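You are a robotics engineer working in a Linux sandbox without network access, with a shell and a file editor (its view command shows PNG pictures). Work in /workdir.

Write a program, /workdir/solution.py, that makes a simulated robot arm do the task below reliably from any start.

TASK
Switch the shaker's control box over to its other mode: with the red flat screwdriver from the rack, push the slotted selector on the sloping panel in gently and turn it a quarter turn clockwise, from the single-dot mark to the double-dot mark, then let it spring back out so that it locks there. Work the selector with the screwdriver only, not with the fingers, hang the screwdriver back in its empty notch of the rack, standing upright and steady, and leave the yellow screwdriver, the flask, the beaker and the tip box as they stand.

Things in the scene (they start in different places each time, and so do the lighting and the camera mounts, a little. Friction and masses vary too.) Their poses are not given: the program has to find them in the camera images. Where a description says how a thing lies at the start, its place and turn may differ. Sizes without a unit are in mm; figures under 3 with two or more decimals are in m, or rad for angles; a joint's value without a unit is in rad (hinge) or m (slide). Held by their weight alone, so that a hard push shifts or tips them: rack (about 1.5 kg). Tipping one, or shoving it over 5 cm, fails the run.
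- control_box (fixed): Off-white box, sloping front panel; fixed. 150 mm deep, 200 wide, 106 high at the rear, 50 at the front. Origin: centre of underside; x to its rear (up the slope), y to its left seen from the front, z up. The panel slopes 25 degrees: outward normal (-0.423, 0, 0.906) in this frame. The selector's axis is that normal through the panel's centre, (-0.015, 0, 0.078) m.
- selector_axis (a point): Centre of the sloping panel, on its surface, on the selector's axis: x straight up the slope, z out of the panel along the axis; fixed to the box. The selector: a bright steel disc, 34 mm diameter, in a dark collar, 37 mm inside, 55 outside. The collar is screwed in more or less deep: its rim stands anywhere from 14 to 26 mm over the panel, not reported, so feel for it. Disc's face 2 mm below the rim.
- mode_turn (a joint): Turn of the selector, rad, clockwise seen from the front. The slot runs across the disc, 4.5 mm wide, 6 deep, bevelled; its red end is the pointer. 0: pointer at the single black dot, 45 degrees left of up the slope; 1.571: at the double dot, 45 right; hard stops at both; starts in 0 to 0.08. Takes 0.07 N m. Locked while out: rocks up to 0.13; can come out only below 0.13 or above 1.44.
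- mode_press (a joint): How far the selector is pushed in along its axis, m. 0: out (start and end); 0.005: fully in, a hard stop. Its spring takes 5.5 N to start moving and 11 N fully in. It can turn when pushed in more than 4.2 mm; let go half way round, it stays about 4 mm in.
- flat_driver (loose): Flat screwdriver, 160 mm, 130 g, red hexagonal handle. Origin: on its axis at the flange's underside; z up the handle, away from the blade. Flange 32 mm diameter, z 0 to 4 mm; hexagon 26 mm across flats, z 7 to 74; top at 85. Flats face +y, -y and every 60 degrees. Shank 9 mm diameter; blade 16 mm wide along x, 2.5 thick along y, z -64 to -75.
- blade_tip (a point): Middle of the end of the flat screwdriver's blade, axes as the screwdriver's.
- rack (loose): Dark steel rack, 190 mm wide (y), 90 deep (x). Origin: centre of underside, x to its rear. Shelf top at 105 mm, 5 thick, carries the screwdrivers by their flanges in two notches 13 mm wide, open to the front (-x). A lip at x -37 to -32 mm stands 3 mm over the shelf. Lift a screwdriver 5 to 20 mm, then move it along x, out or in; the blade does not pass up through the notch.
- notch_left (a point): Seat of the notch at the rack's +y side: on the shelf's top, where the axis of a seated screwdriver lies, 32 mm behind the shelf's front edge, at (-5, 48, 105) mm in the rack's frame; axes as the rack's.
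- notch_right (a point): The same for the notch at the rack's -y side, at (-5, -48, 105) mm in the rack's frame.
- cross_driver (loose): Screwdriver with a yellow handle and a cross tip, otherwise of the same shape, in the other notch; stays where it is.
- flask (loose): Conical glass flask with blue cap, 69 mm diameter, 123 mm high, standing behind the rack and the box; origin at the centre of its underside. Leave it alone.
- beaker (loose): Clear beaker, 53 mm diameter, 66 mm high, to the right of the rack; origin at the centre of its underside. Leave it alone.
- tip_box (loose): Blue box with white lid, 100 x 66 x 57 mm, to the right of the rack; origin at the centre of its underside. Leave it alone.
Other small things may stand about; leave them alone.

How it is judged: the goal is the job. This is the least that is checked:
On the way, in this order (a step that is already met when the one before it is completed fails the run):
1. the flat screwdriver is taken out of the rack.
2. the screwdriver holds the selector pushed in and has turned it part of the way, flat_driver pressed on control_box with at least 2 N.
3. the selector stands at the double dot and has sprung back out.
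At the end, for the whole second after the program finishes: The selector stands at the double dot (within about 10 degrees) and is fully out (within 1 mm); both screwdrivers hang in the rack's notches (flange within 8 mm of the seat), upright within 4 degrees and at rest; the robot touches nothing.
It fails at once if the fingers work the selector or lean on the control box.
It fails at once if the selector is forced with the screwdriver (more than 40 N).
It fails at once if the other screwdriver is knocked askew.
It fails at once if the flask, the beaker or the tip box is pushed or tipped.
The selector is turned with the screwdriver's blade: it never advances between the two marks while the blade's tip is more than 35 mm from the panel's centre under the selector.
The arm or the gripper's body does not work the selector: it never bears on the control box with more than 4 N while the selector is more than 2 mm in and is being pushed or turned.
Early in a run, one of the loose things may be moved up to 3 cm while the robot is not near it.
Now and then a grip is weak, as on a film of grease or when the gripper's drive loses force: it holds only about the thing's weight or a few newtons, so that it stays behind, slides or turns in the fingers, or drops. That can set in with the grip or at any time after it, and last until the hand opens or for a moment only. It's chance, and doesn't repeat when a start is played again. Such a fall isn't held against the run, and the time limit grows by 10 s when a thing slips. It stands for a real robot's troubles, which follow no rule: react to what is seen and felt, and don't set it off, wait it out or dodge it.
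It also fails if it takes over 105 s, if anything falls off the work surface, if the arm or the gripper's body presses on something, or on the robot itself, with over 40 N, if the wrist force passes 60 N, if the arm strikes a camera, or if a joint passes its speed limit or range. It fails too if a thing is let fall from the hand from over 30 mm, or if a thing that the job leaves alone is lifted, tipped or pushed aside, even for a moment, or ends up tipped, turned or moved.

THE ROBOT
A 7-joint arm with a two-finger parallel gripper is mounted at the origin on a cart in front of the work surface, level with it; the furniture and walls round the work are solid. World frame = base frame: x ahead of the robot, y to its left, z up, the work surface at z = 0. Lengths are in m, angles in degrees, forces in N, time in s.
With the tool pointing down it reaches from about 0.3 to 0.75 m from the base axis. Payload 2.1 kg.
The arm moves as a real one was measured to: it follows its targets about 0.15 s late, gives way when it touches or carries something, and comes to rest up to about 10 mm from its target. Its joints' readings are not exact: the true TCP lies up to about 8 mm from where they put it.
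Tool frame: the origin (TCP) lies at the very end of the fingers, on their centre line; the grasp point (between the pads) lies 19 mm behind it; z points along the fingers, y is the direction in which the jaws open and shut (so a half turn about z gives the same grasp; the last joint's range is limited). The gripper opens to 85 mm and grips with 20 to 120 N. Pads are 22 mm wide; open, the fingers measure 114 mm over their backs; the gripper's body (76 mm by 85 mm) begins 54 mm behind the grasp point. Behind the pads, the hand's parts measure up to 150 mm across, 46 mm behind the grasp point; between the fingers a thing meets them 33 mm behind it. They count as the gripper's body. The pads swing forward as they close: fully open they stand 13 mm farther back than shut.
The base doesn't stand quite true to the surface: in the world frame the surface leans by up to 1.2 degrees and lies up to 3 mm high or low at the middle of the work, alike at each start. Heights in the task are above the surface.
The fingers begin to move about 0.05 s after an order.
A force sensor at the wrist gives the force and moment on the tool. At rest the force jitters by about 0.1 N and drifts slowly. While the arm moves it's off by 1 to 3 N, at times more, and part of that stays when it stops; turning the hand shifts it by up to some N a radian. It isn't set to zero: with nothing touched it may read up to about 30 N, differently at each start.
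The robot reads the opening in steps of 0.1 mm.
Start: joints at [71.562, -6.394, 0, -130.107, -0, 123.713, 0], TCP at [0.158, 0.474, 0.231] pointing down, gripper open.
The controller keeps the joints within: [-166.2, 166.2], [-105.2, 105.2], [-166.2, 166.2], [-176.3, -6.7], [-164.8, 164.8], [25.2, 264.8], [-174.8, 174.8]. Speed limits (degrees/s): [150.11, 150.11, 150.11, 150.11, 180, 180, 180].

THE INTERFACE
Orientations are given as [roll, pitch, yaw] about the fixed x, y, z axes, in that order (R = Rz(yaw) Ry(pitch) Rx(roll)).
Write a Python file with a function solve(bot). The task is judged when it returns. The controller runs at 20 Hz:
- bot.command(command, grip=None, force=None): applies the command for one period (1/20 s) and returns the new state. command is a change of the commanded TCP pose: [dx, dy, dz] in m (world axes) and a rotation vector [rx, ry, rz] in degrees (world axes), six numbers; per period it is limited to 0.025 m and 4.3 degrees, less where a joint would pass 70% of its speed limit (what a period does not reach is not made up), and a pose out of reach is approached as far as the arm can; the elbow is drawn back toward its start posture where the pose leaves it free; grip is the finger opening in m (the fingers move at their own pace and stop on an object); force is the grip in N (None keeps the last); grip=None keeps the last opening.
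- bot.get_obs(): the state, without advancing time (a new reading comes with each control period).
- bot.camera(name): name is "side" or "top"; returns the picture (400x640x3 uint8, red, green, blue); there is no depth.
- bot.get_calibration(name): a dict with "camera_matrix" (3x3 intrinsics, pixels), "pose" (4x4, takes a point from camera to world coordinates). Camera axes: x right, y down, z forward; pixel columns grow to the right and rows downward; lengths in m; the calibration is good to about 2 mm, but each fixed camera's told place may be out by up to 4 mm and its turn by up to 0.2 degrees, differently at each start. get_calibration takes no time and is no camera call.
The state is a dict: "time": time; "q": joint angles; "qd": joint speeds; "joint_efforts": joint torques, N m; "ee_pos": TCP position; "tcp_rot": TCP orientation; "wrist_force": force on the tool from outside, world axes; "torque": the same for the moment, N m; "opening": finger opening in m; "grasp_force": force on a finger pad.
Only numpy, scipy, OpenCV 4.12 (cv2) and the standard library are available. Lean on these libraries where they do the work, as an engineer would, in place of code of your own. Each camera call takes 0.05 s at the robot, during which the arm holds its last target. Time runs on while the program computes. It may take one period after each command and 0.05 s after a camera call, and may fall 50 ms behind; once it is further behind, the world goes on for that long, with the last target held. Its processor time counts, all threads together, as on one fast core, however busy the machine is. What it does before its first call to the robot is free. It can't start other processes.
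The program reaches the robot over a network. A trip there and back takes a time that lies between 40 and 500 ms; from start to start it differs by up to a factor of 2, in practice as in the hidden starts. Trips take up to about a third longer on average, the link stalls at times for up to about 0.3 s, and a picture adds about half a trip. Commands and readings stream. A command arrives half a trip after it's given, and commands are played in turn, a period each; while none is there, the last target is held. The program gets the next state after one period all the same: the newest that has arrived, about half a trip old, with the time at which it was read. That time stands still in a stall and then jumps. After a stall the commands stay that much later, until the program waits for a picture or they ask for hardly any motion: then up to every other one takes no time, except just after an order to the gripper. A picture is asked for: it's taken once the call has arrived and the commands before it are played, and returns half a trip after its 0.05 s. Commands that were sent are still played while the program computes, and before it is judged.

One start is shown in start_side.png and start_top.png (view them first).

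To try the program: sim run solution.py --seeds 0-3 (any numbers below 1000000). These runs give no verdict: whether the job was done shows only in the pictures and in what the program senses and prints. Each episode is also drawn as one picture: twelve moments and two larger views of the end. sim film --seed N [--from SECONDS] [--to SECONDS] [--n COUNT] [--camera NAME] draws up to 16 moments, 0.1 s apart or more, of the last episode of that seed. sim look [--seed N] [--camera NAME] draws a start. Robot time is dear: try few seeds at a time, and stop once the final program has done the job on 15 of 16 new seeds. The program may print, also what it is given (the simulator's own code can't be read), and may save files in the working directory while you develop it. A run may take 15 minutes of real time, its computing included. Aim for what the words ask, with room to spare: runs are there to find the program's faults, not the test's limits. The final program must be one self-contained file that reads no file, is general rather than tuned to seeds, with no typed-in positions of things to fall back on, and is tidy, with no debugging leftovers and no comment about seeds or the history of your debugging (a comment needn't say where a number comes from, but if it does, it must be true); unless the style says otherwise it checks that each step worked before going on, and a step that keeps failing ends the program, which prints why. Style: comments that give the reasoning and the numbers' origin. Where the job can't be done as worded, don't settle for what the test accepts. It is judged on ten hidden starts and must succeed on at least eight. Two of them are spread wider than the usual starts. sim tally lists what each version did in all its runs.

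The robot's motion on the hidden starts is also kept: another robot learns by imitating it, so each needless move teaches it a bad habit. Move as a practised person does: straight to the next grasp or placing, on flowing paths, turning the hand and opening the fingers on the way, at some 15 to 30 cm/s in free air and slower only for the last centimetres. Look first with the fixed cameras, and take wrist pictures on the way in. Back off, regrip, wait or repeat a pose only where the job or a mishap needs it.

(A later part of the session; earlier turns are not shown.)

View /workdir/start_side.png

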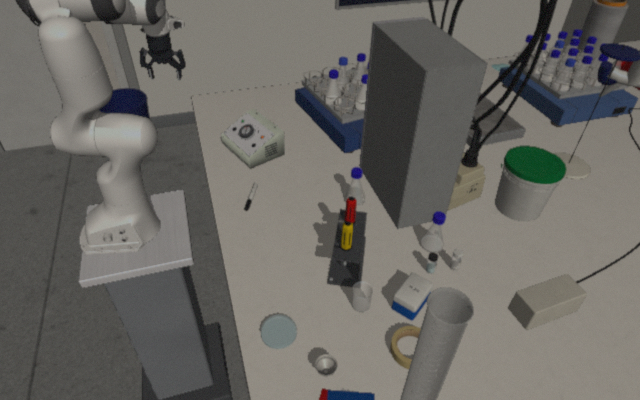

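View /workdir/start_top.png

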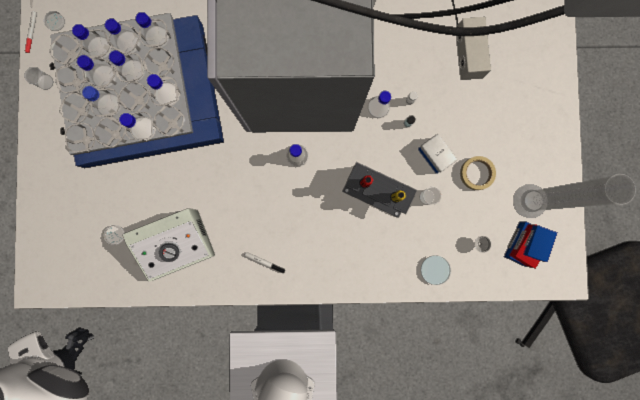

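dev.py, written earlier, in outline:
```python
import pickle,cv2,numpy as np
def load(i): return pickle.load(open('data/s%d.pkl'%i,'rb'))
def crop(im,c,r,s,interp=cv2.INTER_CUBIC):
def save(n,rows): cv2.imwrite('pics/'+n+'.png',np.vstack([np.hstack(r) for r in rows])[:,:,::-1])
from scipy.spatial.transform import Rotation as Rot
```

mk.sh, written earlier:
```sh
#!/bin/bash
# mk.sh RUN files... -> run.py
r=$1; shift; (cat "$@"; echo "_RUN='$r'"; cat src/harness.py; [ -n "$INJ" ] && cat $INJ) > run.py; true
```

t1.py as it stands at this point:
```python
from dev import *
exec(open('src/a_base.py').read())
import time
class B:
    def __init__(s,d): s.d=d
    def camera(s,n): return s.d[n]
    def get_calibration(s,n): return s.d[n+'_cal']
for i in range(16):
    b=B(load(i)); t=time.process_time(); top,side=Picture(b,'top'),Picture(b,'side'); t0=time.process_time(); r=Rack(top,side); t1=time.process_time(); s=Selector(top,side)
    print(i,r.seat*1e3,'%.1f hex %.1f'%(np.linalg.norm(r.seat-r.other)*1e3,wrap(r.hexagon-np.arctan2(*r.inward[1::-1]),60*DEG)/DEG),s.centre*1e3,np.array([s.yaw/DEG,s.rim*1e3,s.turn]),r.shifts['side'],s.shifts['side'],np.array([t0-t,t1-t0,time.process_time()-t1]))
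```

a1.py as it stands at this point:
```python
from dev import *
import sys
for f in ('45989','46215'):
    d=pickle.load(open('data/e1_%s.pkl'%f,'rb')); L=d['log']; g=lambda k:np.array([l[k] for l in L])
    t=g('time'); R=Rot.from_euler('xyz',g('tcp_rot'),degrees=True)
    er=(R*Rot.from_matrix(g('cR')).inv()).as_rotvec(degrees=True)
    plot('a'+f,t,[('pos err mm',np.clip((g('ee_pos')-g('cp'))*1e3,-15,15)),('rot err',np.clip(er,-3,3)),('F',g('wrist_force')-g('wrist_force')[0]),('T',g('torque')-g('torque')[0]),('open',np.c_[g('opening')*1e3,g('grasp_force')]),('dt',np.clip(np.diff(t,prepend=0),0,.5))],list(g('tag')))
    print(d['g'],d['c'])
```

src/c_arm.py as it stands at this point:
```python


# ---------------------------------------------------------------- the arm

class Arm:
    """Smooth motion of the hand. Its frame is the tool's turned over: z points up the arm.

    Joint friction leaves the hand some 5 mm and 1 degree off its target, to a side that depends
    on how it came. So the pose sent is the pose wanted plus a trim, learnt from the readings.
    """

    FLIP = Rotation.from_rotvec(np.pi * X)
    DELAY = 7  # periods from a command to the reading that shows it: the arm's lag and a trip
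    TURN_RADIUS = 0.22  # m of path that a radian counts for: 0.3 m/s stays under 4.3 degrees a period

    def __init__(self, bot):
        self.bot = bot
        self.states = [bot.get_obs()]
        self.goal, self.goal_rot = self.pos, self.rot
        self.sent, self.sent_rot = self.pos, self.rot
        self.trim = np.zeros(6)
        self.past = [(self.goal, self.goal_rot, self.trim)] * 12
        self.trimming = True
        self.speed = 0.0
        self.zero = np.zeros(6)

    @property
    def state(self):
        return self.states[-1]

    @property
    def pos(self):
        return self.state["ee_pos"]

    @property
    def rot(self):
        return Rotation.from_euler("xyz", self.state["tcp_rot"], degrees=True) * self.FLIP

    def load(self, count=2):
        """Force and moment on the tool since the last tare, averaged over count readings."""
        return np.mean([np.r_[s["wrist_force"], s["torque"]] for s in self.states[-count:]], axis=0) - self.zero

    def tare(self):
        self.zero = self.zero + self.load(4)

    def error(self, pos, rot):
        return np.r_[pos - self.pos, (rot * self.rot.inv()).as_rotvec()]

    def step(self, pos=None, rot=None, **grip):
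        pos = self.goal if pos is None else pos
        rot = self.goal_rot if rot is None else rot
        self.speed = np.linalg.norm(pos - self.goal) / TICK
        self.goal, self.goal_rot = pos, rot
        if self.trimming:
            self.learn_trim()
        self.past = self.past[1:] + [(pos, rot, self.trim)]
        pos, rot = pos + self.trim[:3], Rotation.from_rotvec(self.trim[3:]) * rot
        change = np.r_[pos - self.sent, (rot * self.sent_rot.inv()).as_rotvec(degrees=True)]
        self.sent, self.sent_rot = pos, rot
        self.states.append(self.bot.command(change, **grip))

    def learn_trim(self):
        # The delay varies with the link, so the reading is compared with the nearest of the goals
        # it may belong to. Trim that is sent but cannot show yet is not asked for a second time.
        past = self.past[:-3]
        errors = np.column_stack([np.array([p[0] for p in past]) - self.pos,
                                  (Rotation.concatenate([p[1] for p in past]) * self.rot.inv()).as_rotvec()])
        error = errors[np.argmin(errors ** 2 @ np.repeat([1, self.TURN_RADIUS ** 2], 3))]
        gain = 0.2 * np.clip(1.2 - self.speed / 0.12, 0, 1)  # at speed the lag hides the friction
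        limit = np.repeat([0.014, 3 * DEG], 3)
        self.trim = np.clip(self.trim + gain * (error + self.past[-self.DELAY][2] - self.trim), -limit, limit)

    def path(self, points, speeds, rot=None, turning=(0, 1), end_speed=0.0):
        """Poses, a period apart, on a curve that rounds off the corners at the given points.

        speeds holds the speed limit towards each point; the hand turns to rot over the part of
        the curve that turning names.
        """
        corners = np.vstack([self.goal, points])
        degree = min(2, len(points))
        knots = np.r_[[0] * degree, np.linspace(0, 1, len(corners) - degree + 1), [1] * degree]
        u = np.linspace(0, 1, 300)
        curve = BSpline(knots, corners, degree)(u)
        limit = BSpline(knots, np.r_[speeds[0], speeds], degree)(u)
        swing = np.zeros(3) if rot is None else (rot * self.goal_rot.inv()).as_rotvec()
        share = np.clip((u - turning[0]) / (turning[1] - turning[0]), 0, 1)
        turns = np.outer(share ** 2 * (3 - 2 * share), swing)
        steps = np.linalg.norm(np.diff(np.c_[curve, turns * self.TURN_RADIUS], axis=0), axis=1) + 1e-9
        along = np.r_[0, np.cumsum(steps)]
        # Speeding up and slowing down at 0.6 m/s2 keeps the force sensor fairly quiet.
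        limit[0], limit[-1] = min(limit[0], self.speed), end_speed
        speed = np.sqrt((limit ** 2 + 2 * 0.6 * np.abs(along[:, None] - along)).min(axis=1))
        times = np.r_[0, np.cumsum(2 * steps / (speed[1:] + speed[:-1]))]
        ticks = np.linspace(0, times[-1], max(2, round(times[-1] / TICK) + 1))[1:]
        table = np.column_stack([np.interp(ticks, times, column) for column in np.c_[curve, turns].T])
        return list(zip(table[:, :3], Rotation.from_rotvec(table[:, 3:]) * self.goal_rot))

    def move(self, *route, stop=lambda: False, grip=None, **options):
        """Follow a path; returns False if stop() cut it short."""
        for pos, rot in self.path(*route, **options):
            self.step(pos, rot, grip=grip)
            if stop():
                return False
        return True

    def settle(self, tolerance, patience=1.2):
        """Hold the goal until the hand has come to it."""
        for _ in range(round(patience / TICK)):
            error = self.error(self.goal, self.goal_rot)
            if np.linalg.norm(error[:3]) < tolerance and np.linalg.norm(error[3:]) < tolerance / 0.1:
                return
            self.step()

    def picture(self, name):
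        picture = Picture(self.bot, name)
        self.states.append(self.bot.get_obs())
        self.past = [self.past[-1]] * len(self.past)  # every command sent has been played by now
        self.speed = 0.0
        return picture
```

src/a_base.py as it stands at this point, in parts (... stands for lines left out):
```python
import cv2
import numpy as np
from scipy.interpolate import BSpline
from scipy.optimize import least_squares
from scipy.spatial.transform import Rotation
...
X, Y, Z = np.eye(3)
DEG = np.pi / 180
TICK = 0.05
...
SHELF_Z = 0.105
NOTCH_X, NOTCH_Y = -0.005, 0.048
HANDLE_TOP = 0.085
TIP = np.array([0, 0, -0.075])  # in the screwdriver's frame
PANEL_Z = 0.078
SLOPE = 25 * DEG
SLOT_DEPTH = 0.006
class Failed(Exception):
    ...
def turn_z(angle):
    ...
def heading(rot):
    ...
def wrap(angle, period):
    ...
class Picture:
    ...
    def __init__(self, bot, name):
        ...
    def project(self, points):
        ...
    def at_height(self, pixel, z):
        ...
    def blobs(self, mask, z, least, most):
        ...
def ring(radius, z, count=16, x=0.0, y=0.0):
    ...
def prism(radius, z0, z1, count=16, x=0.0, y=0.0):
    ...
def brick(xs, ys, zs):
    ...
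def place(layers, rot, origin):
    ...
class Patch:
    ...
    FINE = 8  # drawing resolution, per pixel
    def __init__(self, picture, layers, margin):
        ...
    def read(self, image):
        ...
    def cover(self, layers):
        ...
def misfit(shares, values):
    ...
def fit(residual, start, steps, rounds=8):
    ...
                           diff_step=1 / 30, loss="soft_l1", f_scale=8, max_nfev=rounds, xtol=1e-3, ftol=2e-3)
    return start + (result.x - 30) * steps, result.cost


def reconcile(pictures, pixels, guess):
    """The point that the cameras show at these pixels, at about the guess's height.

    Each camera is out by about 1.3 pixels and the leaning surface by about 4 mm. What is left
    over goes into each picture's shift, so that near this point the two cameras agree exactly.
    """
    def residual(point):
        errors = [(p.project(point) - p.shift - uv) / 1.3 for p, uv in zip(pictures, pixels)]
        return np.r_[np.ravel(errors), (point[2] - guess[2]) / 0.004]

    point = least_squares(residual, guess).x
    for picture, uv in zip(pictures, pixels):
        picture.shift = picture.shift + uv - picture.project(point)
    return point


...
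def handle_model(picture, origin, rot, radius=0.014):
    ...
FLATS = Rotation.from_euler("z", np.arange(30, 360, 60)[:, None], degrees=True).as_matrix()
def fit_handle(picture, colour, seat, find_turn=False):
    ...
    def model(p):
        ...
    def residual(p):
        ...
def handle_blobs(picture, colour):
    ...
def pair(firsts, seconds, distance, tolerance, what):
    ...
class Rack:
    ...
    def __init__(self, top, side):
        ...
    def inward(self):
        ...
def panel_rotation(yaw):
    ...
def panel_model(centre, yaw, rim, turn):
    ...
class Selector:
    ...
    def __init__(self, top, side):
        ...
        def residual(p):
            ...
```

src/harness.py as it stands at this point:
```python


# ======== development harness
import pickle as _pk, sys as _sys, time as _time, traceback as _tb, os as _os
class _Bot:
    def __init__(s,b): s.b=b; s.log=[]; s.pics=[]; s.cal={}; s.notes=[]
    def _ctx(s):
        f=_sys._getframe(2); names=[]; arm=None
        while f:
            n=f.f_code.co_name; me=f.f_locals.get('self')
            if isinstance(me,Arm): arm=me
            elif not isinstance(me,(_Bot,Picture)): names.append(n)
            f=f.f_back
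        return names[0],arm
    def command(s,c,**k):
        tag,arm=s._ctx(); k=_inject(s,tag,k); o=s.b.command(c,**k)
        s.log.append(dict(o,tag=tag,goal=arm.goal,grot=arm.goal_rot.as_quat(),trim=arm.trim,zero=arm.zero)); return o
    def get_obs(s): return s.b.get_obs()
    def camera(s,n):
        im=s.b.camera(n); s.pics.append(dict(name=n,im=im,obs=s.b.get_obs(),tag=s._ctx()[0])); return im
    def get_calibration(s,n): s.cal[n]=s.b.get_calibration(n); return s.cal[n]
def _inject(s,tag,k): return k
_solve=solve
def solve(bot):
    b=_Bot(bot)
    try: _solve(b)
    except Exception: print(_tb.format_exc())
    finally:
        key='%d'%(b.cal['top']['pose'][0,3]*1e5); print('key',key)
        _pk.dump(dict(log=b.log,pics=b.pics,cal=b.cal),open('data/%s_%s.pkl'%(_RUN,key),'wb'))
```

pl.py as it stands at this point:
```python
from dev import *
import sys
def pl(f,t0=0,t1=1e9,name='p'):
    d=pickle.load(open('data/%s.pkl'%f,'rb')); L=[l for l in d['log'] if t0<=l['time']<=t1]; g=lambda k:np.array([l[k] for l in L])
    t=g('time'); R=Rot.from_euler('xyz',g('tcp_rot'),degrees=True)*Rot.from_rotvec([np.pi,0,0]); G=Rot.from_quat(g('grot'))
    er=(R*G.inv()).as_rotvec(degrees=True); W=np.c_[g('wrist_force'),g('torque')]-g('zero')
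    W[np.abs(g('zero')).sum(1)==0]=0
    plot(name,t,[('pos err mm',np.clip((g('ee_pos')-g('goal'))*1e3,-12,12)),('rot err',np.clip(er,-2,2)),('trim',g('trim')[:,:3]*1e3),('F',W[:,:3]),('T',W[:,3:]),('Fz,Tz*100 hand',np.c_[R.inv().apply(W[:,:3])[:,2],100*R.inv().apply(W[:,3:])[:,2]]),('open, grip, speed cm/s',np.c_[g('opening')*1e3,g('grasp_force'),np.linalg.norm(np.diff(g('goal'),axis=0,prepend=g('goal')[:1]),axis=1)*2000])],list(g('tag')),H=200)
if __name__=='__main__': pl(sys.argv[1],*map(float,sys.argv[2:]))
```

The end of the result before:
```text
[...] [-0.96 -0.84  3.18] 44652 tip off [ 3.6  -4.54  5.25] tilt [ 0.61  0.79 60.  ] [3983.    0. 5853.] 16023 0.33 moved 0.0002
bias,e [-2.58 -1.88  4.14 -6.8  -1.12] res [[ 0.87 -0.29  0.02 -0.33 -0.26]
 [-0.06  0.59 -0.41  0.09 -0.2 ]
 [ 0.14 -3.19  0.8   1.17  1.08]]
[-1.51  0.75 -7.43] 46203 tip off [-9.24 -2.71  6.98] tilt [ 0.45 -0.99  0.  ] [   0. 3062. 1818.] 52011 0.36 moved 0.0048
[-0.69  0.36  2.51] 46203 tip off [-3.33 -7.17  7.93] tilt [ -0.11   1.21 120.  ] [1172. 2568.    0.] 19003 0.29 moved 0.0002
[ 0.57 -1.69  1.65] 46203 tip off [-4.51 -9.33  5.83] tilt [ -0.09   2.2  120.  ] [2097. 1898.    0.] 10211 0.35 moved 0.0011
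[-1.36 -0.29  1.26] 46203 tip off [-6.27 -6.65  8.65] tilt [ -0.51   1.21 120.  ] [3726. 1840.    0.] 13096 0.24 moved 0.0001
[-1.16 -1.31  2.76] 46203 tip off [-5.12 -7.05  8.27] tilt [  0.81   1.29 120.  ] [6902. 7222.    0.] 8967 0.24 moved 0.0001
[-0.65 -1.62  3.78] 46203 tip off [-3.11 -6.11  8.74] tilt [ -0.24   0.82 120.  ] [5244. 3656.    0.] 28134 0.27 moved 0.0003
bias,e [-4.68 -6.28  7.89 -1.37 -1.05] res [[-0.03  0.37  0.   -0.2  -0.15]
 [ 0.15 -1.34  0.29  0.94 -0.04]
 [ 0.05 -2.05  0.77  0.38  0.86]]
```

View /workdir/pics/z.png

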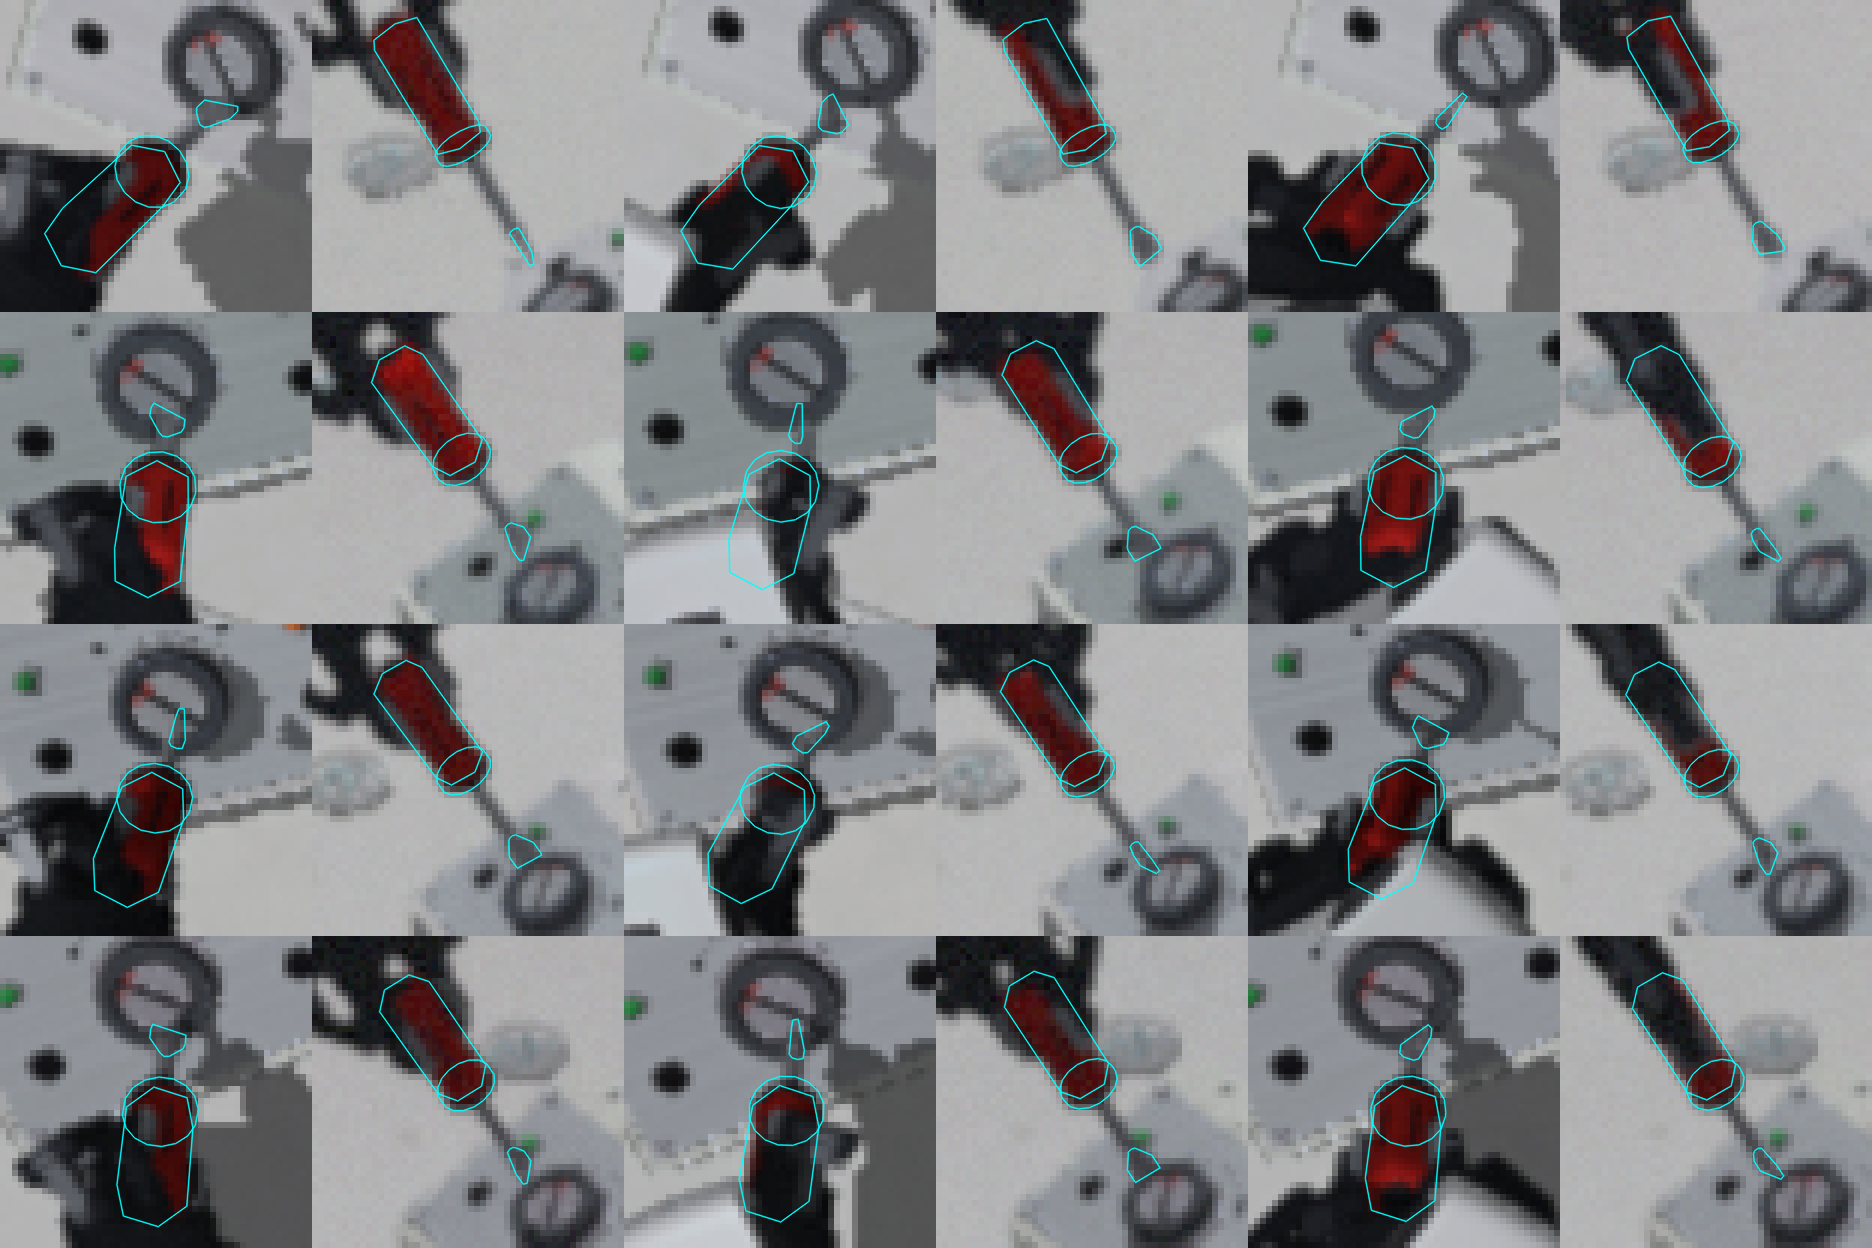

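```bash
cd /workdir; cat > t3.py <<'E'
from dev import *
exec(open('src/a_base.py').read())
class B:
    def __init__(s,d): s.d=d
    def camera(s,n): return s.d[n]
    def get_calibration(s,n): return s.d[n+'_cal']
def tri(P,pt):
    uv=[p.project(pt) for p in P]
    return least_squares(lambda x:np.ravel([p.project(x)-p.shift-u for p,u in zip(P,uv)]),pt).x
D=[]
for i in range(16):
    b=B(load(i)); top,side=Picture(b,'top'),Picture(b,'side'); r=Rack(top,side); a=tri((top,side),r.seat)-[0,0,.105]; s=Selector(top,side); c=tri((top,side),s.centre)-[0,0,.078]; D.append((a,c))
D=np.array(D); d=D[:,0]-D[:,1]
k=np.linalg.lstsq(d[:,:2],d[:,2])[0]; print('slopes deg',np.degrees(k),'res',(d[:,2]-d[:,:2]@k)*1e3)
k2=np.linalg.lstsq(np.c_[d[:,:2],np.ones(16)],d[:,2])[0]; print(np.degrees(k2[:2]),k2[2]*1e3)
P=D.reshape(-1,3); z=(P[:,2]-(P[:,:2]-[.5,0])@k).reshape(-1,2).mean(1); print('z at (.5,0)',z.mean()*1e3,z.std()*1e3)
for f in ('45989','46215'):
    d=pickle.load(open('data/e1_%s.pkl'%f,'rb')); L=[l for l in d['log'] if l['tag'] in('feel','hold','back')]
    R=Rot.from_euler('xyz',[l['tcp_rot'] for l in L],degrees=True)
    F=np.array([l['wrist_force'] for l in L]);T=np.array([l['torque'] for l in L]); F=R.inv().apply(F-F[20:40].mean(0)); T=R.inv().apply(T-T[20:40].mean(0))
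    print(np.linalg.lstsq(F[:,1:],T[:,0])[0]*1e3,np.linalg.lstsq(F[:,::2],T[:,1])[0]*1e3, F[-45],T[-45])
E
OMP_NUM_THREADS=1 python3 t3.py
```

```text
slopes deg [ 0.05 -1.96] res [ 3.32 -0.21  2.26 -1.92 -1.31 -1.34 -0.45  1.47 -1.35 -1.76  2.23 -4.18  2.75  3.16  3.01  2.82]
[ 0.39 -0.92] 6.9023859607827
z at (.5,0) -0.5563816823865715 4.011031769277194
[-311.65   -1.02] [369.31   0.32] [ -2.65  -0.77 -16.62] [ 0.24 -0.98  0.01]
[-306.54  -13.58] [241.79   9.42] [ -3.44  -2.54 -17.02] [ 1.01 -0.98 -0.06]
```

```bash
cd /workdir; sed -i 's|(point\[2\] - guess\[2\]) / 0.004\]|(point[2] - guess[2]) / 0.005]|; s|leaning surface by about 4 mm|leaning surface by about 5 mm|' src/a_base.py
sed -i '/global DBG/d' src/b_held.py
cat > src/c_arm.py <<'E'


# ---------------------------------------------------------------- the arm

class Arm:
    """Smooth motion of the hand, whose frame is the tool's turned over: z points up the arm."""

    FLIP = Rotation.from_rotvec(np.pi * X)
    SENSOR = np.array([0, 0, 0.18])  # the force sensor's place, from moments and forces in a press
    TURN_RADIUS = 0.22  # m of path that a radian counts for: 0.3 m/s stays under 4.3 degrees a period
    ACCELERATION = 0.6  # m/s2

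    def __init__(self, bot):
        self.bot = bot
        self.states = [bot.get_obs()]
        self.goal, self.goal_rot = self.pos, self.rot
        self.speed = 0.0
        self.zero = np.zeros(6)

    @property
    def state(self):
        return self.states[-1]

    @property
    def pos(self):
        return self.state["ee_pos"]

    @property
    def rot(self):
        return Rotation.from_euler("xyz", self.state["tcp_rot"], degrees=True) * self.FLIP

    def at(self, point):
        """Where a point of the hand's frame is, by the joints' readings."""
        return self.pos + self.rot.apply(point)

    def load(self, count=2):
        """Force and moment on the tool since the last tare, averaged over count readings."""
        return np.mean([np.r_[s["wrist_force"], s["torque"]] for s in self.states[-count:]], axis=0) - self.zero

    def side_force(self, point):
        """Force across the hand, acting at that point; the moment shows it with less drift."""
        lever = self.rot.apply(point - self.SENSOR)
        return np.cross(self.load()[3:], lever) / (lever @ lever)

    def tare(self, count=3):
        self.zero = self.zero + self.load(count)

    def step(self, pos=None, rot=None, **grip):
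        pos = self.goal if pos is None else pos
        rot = self.goal_rot if rot is None else rot
        change = np.r_[pos - self.goal, (rot * self.goal_rot.inv()).as_rotvec(degrees=True)]
        self.speed = np.linalg.norm(change[:3]) / TICK
        self.goal, self.goal_rot = pos, rot
        self.states.append(self.bot.command(change, **grip))

    def path(self, points, speeds, rot=None, turning=(0, 1), end_speed=0.0):
        """Poses, a period apart, on a curve that rounds off the corners at the given points.

        speeds holds the speed limit towards each point; the hand turns to rot over the part of
        the curve that turning names.
        """
        corners = np.vstack([self.goal, points])
        degree = min(2, len(points))
        knots = np.r_[[0] * degree, np.linspace(0, 1, len(corners) - degree + 1), [1] * degree]
        u = np.linspace(0, 1, 200)
        curve = BSpline(knots, corners, degree)(u)
        limit = BSpline(knots, np.r_[speeds[0], speeds], degree)(u)
        swing = np.zeros(3) if rot is None else (rot * self.goal_rot.inv()).as_rotvec()
        share = np.clip((u - turning[0]) / (turning[1] - turning[0]), 0, 1)
        turns = np.outer(share ** 2 * (3 - 2 * share), swing)
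        steps = np.linalg.norm(np.diff(np.c_[curve, turns * self.TURN_RADIUS], axis=0), axis=1) + 1e-9
        along = np.r_[0, np.cumsum(steps)]
        limit[0], limit[-1] = min(limit[0], self.speed), end_speed
        speed = np.sqrt((limit ** 2 + 2 * self.ACCELERATION * np.abs(along[:, None] - along)).min(axis=1))
        times = np.r_[0, np.cumsum(2 * steps / (speed[1:] + speed[:-1]))]
        ticks = np.linspace(0, times[-1], max(2, round(times[-1] / TICK) + 1))[1:]
        table = np.column_stack([np.interp(ticks, times, column) for column in np.c_[curve, turns].T])
        return list(zip(table[:, :3], Rotation.from_rotvec(table[:, 3:]) * self.goal_rot))

    def move(self, points, speeds, stop=lambda: False, grip=None, **options):
        """Follow a path; returns False if stop() cut it short."""
        for pos, rot in self.path(points, speeds, **options):
            self.step(pos, rot, grip=grip)
            if stop():
                return False
        return True

    def advance(self, line, distance, fast, slow, stop=lambda: False):
        """Go along a line, the last centimetre slowly; returns False if stop() cut it short."""
        speed = self.speed
        while distance > 1e-6:
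            braking = np.sqrt(slow ** 2 + self.ACCELERATION * max(distance - 0.01, 0))
            speed = min(fast, braking, speed + self.ACCELERATION * TICK, distance / TICK)
            self.step(self.goal + line.direction * speed * TICK + line.steer())
            distance -= speed * TICK
            if stop():
                return False
        return True

    def look(self, *names, rest=0):
        """Pictures, after rest periods for the lagging arm to come to a stand."""
        for _ in range(rest):
            self.step()
        pictures = [Picture(self.bot, name) for name in names]
        self.states.append(self.bot.get_obs())
        self.speed = 0.0
        return pictures


class Line:
    """A straight line on which a point of the hand is to stay.

    Joint friction leaves the hand some 5 mm off its target, to a side that depends on how it
    came. Only the error across the line is steered out: that keeps the joints running one way,
    and a joint that reverses sticks for several mm. With give (m/s per N) the line itself
    yields to a sideways push, so that the shank finds its way past an edge.
    """

    DELAY = 7  # periods from a command to the reading that shows it: the arm's lag and a trip

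    def __init__(self, arm, focus, point, direction, give=0.0):
        self.arm, self.focus, self.point, self.direction, self.give = arm, focus, point, direction, give
        self.nudges = [np.zeros(3)]

    def across(self, vector):
        return vector - (vector @ self.direction) * self.direction

    def offset(self):
        return self.across(self.arm.at(self.focus) - self.point)

    def progress(self):
        """How far the focus is past the line's point."""
        return (self.arm.at(self.focus) - self.point) @ self.direction

    def steer(self):
        if self.give:
            self.point = self.point + self.give * TICK * beyond(self.across(self.arm.side_force(self.focus)), 0.4)
        # What was sent but cannot show in the readings yet is not asked for a second time.
        error = -self.offset() - np.sum(self.nudges[-self.DELAY:], axis=0)
        self.nudges.append(0.3 * error)
        return self.nudges[-1]


def beyond(vector, band):
    """The part of a vector that exceeds a dead band."""
    return vector * max(0.0, 1 - band / (np.linalg.norm(vector) + 1e-12))
E
cat > src/d_job.py <<'E'


# ---------------------------------------------------------------- the job

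GRASP_Z = 0.043
OPEN = 0.06
GRIP_FORCE = 80
PADS = np.array([0, 0, 0.017])
LIFT = 0.012
STANDOFF = 0.075


class Job:
    def __init__(self, bot):
        self.arm = Arm(bot)
        self.backgrounds = self.arm.look("top", "side")
        self.rack = Rack(*self.backgrounds)
        self.selector = Selector(*self.backgrounds)

    def run(self):
        self.reach()
        self.grasp()
        self.take_out()
        self.aim()
        self.insert()
        self.press()
        self.turn()
        self.withdraw()
        self.hang()

    def look(self, where, *names, rest=0):
        pictures = self.arm.look(*names, rest=rest)
        for picture in pictures:
            picture.shift = where.shifts[picture.name]
        return pictures

    def grasp_rotation(self):
        sight = self.rack.seat - self.backgrounds[1].eye
        view = np.arctan2(sight[1], sight[0])
        return turn_z(view + wrap(self.rack.hexagon - view, 60 * DEG))

    def reach(self):
        arm = self.arm
        hover = self.rack.seat + (HANDLE_TOP + 0.04) * Z
        middle = (arm.goal + hover) / 2 * [1.15, 1.15, 0] + 0.3 * Z
        arm.move([middle, hover + 0.06 * Z, hover], [0.3, 0.3, 0.15], rot=self.grasp_rotation(), turning=(0, 0.8), grip=OPEN)
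        self.side, = self.look(self.rack, "side", rest=3)

    def grasp(self):
        arm = self.arm
        arm.tare(1)
        line = Line(arm, PADS, self.rack.seat + GRASP_Z * Z + PADS, -Z)
        arm.advance(line, arm.goal[2] - self.rack.seat[2] - GRASP_Z, 0.15, 0.04)
        for opening in np.linspace(OPEN, 0.04, 5):
            arm.step(arm.goal + line.steer(), grip=opening, force=20)
        arm.tare()
        print('at close', line.offset()*1e3, line.progress()*1e3)
        for opening in np.r_[np.linspace(0.036, 0.02, 5), np.zeros(9)]:
            arm.step(arm.goal + 0.002 * TICK * beyond(arm.side_force(-GRASP_Z * Z), 0.3), grip=opening)
        for _ in range(4):
            arm.step(arm.goal + 0.002 * TICK * beyond(arm.side_force(-GRASP_Z * Z), 0.3), grip=0, force=GRIP_FORCE)
        print('closed', arm.state['opening'], arm.load(), line.offset()*1e3)
        self.hand_rot = arm.rot
        self.shank = arm.rot.inv().apply(-GRASP_Z * Z)

    def take_out(self):
        arm, out = self.arm, -self.rack.inward
        shank = self.shank - LIFT * Z
        line = Line(arm, self.shank, arm.at(self.shank), Z, give=0.003)
        arm.advance(line, LIFT + 0.006, 0.06, 0.06)
        side, = self.look(self.rack, "side", rest=3)
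        print('lift', line.progress(), arm.load(1))
        self.seat_by_joints = line.point
        line = Line(arm, self.shank, line.point + LIFT * Z, out, give=0.003)
        arm.advance(line, 0.03, 0.07, 0.07)
        print('out', line.offset()*1e3, line.across(line.point-self.seat_by_joints)*1e3)
        sel = self.selector
        rot = sel.rot * turn_z(105 * DEG)
        end = sel.centre + sel.axis * (STANDOFF + GRASP_Z - TIP[2])
        clear = arm.goal + 0.03 * out
        arm.move([clear, np.r_[clear[:2], 0.34], end + 0.08 * sel.axis, end], [0.1, 0.3, 0.3, 0.15], rot=rot, turning=(0.35, 0.9))

    def see_held(self, spins=(0.0,), rough=True):
        arm = self.arm
        pictures = self.look(self.selector, "top", "side", rest=6)
        rot = arm.rot * self.held_rot
        origin = arm.at(self.tip) + self.bias - rot.apply(TIP)
        if rough:
            origin = find_held(pictures, origin, rot)
        hand = origin + rot.apply(GRASP_Z * Z), arm.rot
        origin, rot = fit_held(pictures, self.backgrounds, hand, origin, rot, spins)
        return pictures, origin + rot.apply(TIP), arm.rot.inv() * rot

    def aim(self):
        arm, sel = self.arm, self.selector
        self.held_rot, self.bias = Rotation.identity(), np.zeros(3)
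        self.tip = TIP - GRASP_Z * Z
        _, tip, self.held_rot = self.see_held(np.array([0, 60, 120]) * DEG)
        self.tip = PADS + self.held_rot.apply(TIP - GRASP_Z * Z - PADS)
        self.bias = tip - arm.at(self.tip)
        print('look1', self.held_rot.as_euler('ZYX',degrees=True)[::-1], 'tilt at grasp', (self.hand_rot.inv()).apply(Z)/DEG, self.held_rot.apply(Z)/DEG, 'bias', self.bias*1e3)
        self.look_rot = self.held_rot
        blade = sel.rot.inv() * arm.rot * self.held_rot
        swing = wrap(45 * DEG - sel.turn - heading(blade), np.pi)
        if arm.state["q"][6] - swing / DEG < -165:
            swing -= np.pi
        print('swing', swing/DEG, 'q7', arm.state['q'][6])
        self.goal_turn = Rotation.from_rotvec(swing * sel.axis)
        if abs(swing) > 15 * DEG:
            first = arm.rot.apply(X)
            arm.move([arm.goal - 0.005 * sel.axis], [0.28], rot=self.goal_turn * arm.goal_rot)
            _, tip, _ = self.see_held(rough=False)
            chord = arm.rot.apply(X) - first
            gap = tip - arm.at(self.tip) - self.bias
            off = gap @ chord / (chord @ chord)
            self.tip = self.tip + off * X
            rest = gap - off * chord
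            self.bias = self.bias - off * first + 0.7 * (rest - (rest @ sel.axis) * sel.axis)
            print('look2 off', off*1e3, 'rest', sel.rot.inv().apply(rest)*1e3)
        print('blade err', wrap(45 * DEG - sel.turn - heading(sel.rot.inv() * arm.rot * self.held_rot), np.pi)/DEG)

    def push(self):
        return self.arm.load()[:3] @ self.selector.axis

    def insert(self):
        arm, sel = self.arm, self.selector
        face = sel.centre + (sel.rim - 0.002) * sel.axis - self.bias
        self.line = line = Line(arm, self.tip, face, -sel.axis)
        self.slot = slot = (sel.rot * turn_z(45 * DEG - sel.turn)).inv()
        arm.tare(1)
        arm.advance(line, -line.progress() - 0.004, 0.1, 0.025)
        arm.tare(4)
        touched = not arm.advance(line, 0.03, 0.015, 0.015, stop=lambda: self.push() > 2)
        print('touch', touched, 'depth', line.progress()*1e3, slot.apply(line.offset())*1e3)
        for _ in range(8):
            arm.step(arm.goal + line.steer() + line.direction * TICK * 0.0015 * (4 - self.push()))
        print('seated', self.push(), 'depth', line.progress()*1e3, slot.apply(line.offset())*1e3, slot.apply(arm.side_force(self.tip)))

    def comply(self):
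        return 0.003 * TICK * beyond(self.line.across(self.arm.side_force(self.tip)), 0.3)

    def press(self):
        arm, line = self.arm, self.line
        for _ in range(60):
            if self.push() > 12.5:
                break
            arm.step(arm.goal + self.comply() + line.direction * TICK * min(0.012, 0.002 * (14.5 - self.push())))
        print('pressed', self.push(), 'depth', line.progress()*1e3, self.slot.apply(line.offset())*1e3)

    def twist(self, angle, push=0.0):
        arm = self.arm
        rot = Rotation.from_rotvec(-angle * self.selector.axis) * arm.goal_rot
        tip = arm.goal + arm.goal_rot.apply(self.tip) + self.comply() + push * self.line.direction
        arm.step(tip - rot.apply(self.tip), rot)

    def turn(self):
        arm, axis = self.arm, self.selector.axis
        start = arm.rot
        angle = rate = 0
        torques = []
        while angle < 110 * DEG:
            rate = min(55 * DEG, rate + 150 * DEG * TICK, np.sqrt((8 * DEG) ** 2 + 2 * 100 * DEG * max(86 * DEG - angle, 0)))
            self.twist(rate * TICK)
            angle += rate * TICK
            torques.append(arm.load()[3:] @ arm.rot.apply(Z))
            if angle > 86 * DEG and torques[-1] - np.median(torques[-20:]) > 0.06:
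                break
        print('turned', angle/DEG, (arm.rot*start.inv()).magnitude()/DEG, 'depth', self.line.progress()*1e3, self.push(), np.round(torques[::3],2))

    def withdraw(self):
        arm, sel = self.arm, self.selector
        for _ in range(4):
            self.twist(-1.25 * DEG)
        for _ in range(14):
            self.twist(0, -0.03 * TICK)
        end = sel.centre + sel.axis * STANDOFF - self.bias - arm.goal_rot.apply(self.tip)
        arm.move([arm.goal + 0.015 * sel.axis, end], [0.1, 0.15])
        (top, side), tip, held_rot = self.see_held()
        print('look3', (held_rot*self.held_rot.inv()).as_rotvec(degrees=True), sel.rot.inv().apply(tip-arm.at(self.tip)-self.bias)*1e3)
        print('turn now', sel.read_turn(top))

    def hang(self):
        arm, inward = self.arm, self.rack.inward
        rot = self.grasp_rotation()
        seat = self.seat_by_joints
        lifted = seat + (LIFT + 0.002) * Z
        front = lifted - 0.05 * inward - rot.apply(self.shank)
        clear = front - 0.025 * inward
        arm.move([arm.goal + 0.08 * self.selector.axis, np.r_[clear[:2], 0.35], clear, front], [0.3, 0.3, 0.2, 0.05], rot=rot, turning=(0, 0.65), end_speed=0.04)
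        line = Line(arm, self.shank, lifted, inward, give=0.003)
        arm.tare(3)
        arm.advance(line, 0.05, 0.04, 0.03)
        print('in', line.progress()*1e3, line.offset()*1e3, (line.point-lifted)*1e3, arm.load())
        line = Line(arm, self.shank, line.point - (LIFT + 0.002) * Z, -Z, give=0.003)
        arm.tare(3)
        arm.advance(line, 0.04, 0.025, 0.025, stop=lambda: arm.load()[2] > 1.5)
        print('down', line.progress()*1e3, line.offset()*1e3, arm.load())
        for opening in np.linspace(0.027, OPEN, 10):
            arm.step(grip=opening, force=20)
        arm.move([arm.goal + 0.1 * Z], [0.2])
        side, = self.look(self.rack, "side")
        print('final', (fit_handle(side, side.red, self.rack.seat)[0] - self.rack.seat)*1e3)


def solve(bot):
    try:
        Job(bot).run()
    except Failed as reason:
        print("Stopped:", reason)
E
cat >> src/a_base.py <<'E'

    def read_turn(self, top):
        """The selector's turn as a later picture from above shows it."""
        def layers(turn):
            return panel_model(self.centre, self.yaw, self.rim, turn)[4:]

        def residual(turn):
            return misfit(patch.cover(layers(turn[0])), patch.read(top.rgb))

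        patch = Patch(top, layers(0)[1:2], 1)
        rough = min(np.arange(0, 1.7, 0.15)[:, None], key=lambda turn: np.abs(residual(turn)).sum())
        return fit(residual, rough, [0.07])[0][0]
E
sed -i 's/,trim=arm.trim//' src/harness.py; sed -i "s/('trim',g('trim')\[:,:3\]\*1e3),//" pl.py
sed -i 's/^_solve=solve/np.set_printoptions(precision=2,suppress=True,linewidth=200)\n_solve=solve/' src/harness.py
./mk.sh r1 src/a_base.py src/b_held.py src/c_arm.py src/d_job.py; sim run run.py --seeds 0-3
```

```text
seed 0: ran (33.16 s, 0.46 s of it while the program computed)
  peaks (forces smoothed over 0.04 s; joint_speed as a share of its limit): {'wrist_N': 19.62, 'joint_speed': 0.52}
  printed:
    at close [ 1.2  -1.06  0.  ] -4.677891746347945
    closed 0.025802000000000002 [-1.44 -0.29  4.27 -0.19  0.44 -0.01] [4.42 0.54 0.  ]
    lift 0.012171224985843249 [-1.93 -0.03 -1.63 -0.06  0.71  0.02]
    out [-0.01 -1.15 -1.01] [-0.   -0.12 12.  ]
    look1 [1.67 2.27 0.03] tilt at grasp [ 0.93  0.75 57.28] [ 2.27 -1.67 57.23] bias [-2.86 -6.32  3.38]
    swing -63.3309333827933 q7 -47.83545147913237
    look2 off -4.009271949430944 rest [-0.52 -1.77 -0.29]
    blade err -0.09154382179145291
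    touch True depth -3.232378293651009 [ 3.22 -4.05 -0.  ]
    seated 6.118966096095836 depth -2.2650819125904054 [ 3.96 -2.36 -0.  ] [-0.34 -0.71  0.02]
    pressed 12.924776558306267 depth 8.198449752025446 [0.77 1.66 0.  ]
    turned 103.43514527889464 99.07633858432864 depth 8.406967075632915 19.618270153588284 [0.01 0.02 0.01 0.03 0.06 0.15 0.15 0.16 0.15 0.15 0.15 0.15 0.16 0.15 0.15 0.14 0.15 0.15 0.15 0.15 0.15 0.14 0.15 0.14 0.15 0.14 0.18]
    look3 [-2.65 -1.5   0.06] [-6.26 -1.44 -2.22]
    turn now 1.5744396190000316
    in -18.808742405670532 [ -0.05  -9.04 -15.64] [-0.   -0.09 -0.  ] [-2.5  -1.33 -4.17 -0.31  0.39 -0.01]
    down -18.072204564774765 [0.29 2.26 0.  ] [ 0.69  1.3   2.59 -0.01  0.17  0.01]
    final [-7.5   2.29  0.  ]
    key 45989
seed 1: ran (29.59 s, 0.34 s of it while the program computed)
  peaks (forces smoothed over 0.04 s; joint_speed as a share of its limit): {'wrist_N': 21.64, 'joint_speed': 0.35}
  printed:
    at close [ 1.53 -0.87  0.  ] -4.680862200272612
    closed 0.025802000000000002 [-1.46 -0.59  5.39 -0.28  0.38 -0.  ] [4.02 0.48 0.  ]
    lift 0.01241790480023007 [-1.3  -0.11 -0.25 -0.08  0.4   0.01]
    out [ 0.13  0.86 -2.11] [-0.06 -0.37 11.99]
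    look1 [ -0.36  -0.24 120.  ] tilt at grasp [-0.24  0.86 57.29] [-0.19 -0.39 57.29] bias [-2.48 -3.62  4.17]
    swing -5.3012875536291295 q7 -102.08382266048277
    blade err -5.3012875536291295
    touch True depth 3.346157420213011 [0.87 0.25 0.  ]
    seated 7.074971002403292 depth 4.873027280646445 [0.88 0.18 0.  ] [-0.84  1.91  0.06]
    pressed 12.789990494880922 depth 8.388369922527225 [0.92 0.19 0.  ]
    turned 107.03514527889465 102.85642561760422 depth 8.51138309676994 14.013163530626533 [-0.01 -0.01 -0.02 -0.   -0.    0.    0.03  0.03  0.01 -0.   -0.01 -0.02 -0.05 -0.06 -0.07 -0.08 -0.09 -0.09 -0.1  -0.08 -0.1  -0.1  -0.12 -0.13 -0.13 -0.13 -0.12 -0.12 -0.11 -0.08]
    look3 [-1.19  1.04  0.  ] [-10.61   2.01  -0.66]
    turn now 1.5918709730862757
    in -11.977448503814303 [-0.04 -0.28  0.16] [0. 0. 0.] [-0.76 -0.69  0.5   0.03  0.07  0.  ]
    down 0.016260111675353572 [ 2.03 -0.11  0.  ] [ 0.12 -0.08  4.   -0.03  0.02 -0.01]
    final [-3.15  0.88  0.  ]
    key 46215
seed 2: ran (31.62 s, 0.44 s of it while the program computed)
  peaks (forces smoothed over 0.04 s; joint_speed as a share of its limit): {'wrist_N': 22.3, 'joint_speed': 0.34}
  printed:
    at close [ 2.03 -1.2   0.  ] -5.654169529414221
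    closed 0.025935 [ 0.29 -0.1   0.71 -0.03 -0.15  0.  ] [ 2.51 -0.68  0.  ]
    lift 0.008452411420116268 [-1.58  0.02 -1.34  0.04  0.58 -0.01]
    out [ 0.   -0.66 -1.85] [ 0.  0. 12.]
    look1 [ 0.32  0.76 60.  ] tilt at grasp [-1.02  0.6  57.28] [ 0.66  0.49 57.29] bias [-0.19 -4.06  1.7 ]
    swing 58.22390160000087 q7 -84.1419343304122
    look2 off -2.5341529296958694 rest [-0.89  0.93 -0.14]
    blade err 1.5006959186795903
    touch True depth 4.926839237480847 [-0.09 -0.55 -0.  ]
    seated 6.939877286145119 depth 6.175223227295063 [ 0.04 -0.77  0.  ] [-1.51  1.05  0.03]
    pressed 12.709059097166369 depth 10.113633495130264 [ 0.2  -1.01  0.  ]
    turned 104.63514527889464 100.2983892667911 depth 10.323196854425097 13.083237051229277 [-0.02 -0.   -0.    0.01  0.02  0.04  0.05  0.04  0.03  0.01 -0.01 -0.01 -0.03 -0.05 -0.04 -0.08 -0.08 -0.08 -0.09 -0.09 -0.09 -0.09 -0.09 -0.1  -0.1  -0.11 -0.11 -0.08]
    look3 [ 0.4   0.18 -0.01] [-0.1  -1.11 -0.44]
    turn now 1.5671325479863478
    in -13.135424154111172 [ 0.   -0.49  4.57] [ 0.   -0.06  0.  ] [-0.36  0.37  1.08  0.02  0.09  0.01]
    down -0.19398056646798 [0.94 0.04 0.  ] [-0.1  -0.07  2.57  0.04  0.01  0.  ]
    final [-0.62  0.56  0.  ]
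    key 44652
seed 3: ran (28.85 s, 0.31 s of it while the program computed)
  peaks (forces smoothed over 0.04 s; joint_speed as a share of its limit): {'wrist_N': 24.5, 'joint_speed': 0.3}
  printed:
    at close [ 1.38 -0.68  0.  ] -3.1431625505231597
    closed 0.025004000000000002 [-0.91 -0.12  2.62 -0.16  0.17 -0.  ] [ 2.52 -0.44  0.  ]
    lift 0.010740530903026943 [-2.03  0.6  -1.01  0.04  0.66 -0.  ]
    out [ 0.05  0.59 -1.62] [-0.   -0.02 12.  ]
    look1 [ -0.05   0.12 120.  ] tilt at grasp [-0.62  0.8  57.29] [-0.1   0.08 57.3 ] bias [-4.95 -8.13  5.01]
    swing -3.607580948847731 q7 -105.40419333106733
    blade err -3.607580948847731
    touch True depth 1.5886696575465775 [ 0.83 -0.05 -0.  ]
    seated 7.5268083188795964 depth 3.331893138781579 [ 0.87 -0.13 -0.  ] [-1.43  1.57  0.05]
    pressed 13.093689684123207 depth 6.596724418592725 [ 0.94 -0.09 -0.  ]
    turned 107.43514527889464 101.99188036145611 depth 7.07050893581815 24.0691623993357 [-0.    0.01  0.    0.03  0.02  0.03  0.06  0.06  0.08  0.07  0.07  0.07  0.07  0.06  0.05  0.05  0.04  0.04  0.04  0.04  0.05  0.04  0.04  0.04  0.03  0.03  0.03  0.03  0.03  0.05  0.11]
    look3 [ 0.05  1.05 -0.  ] [ 0.36  1.13 -3.55]
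    turn now 1.59187648117663
    in -9.767080658086837 [-0.11 -1.23 -1.  ] [0. 0. 0.] [ 0.15 -0.27  0.85  0.04  0.03 -0.01]
    down 0.05277996260924511 [-1.27 -0.16  0.  ] [ 0.58 -0.74  2.83 -0.19 -0.13 -0.  ]
    final [-3.21 -0.8   0.  ]
    key 46203
seed 0 drawn, picture: /workdir/pics/film_26_0.png
seed 1 drawn, picture: /workdir/pics/film_26_1.png
seed 2 drawn, picture: /workdir/pics/film_26_2.png
seed 3 drawn, picture: /workdir/pics/film_26_3.png
4 run
```

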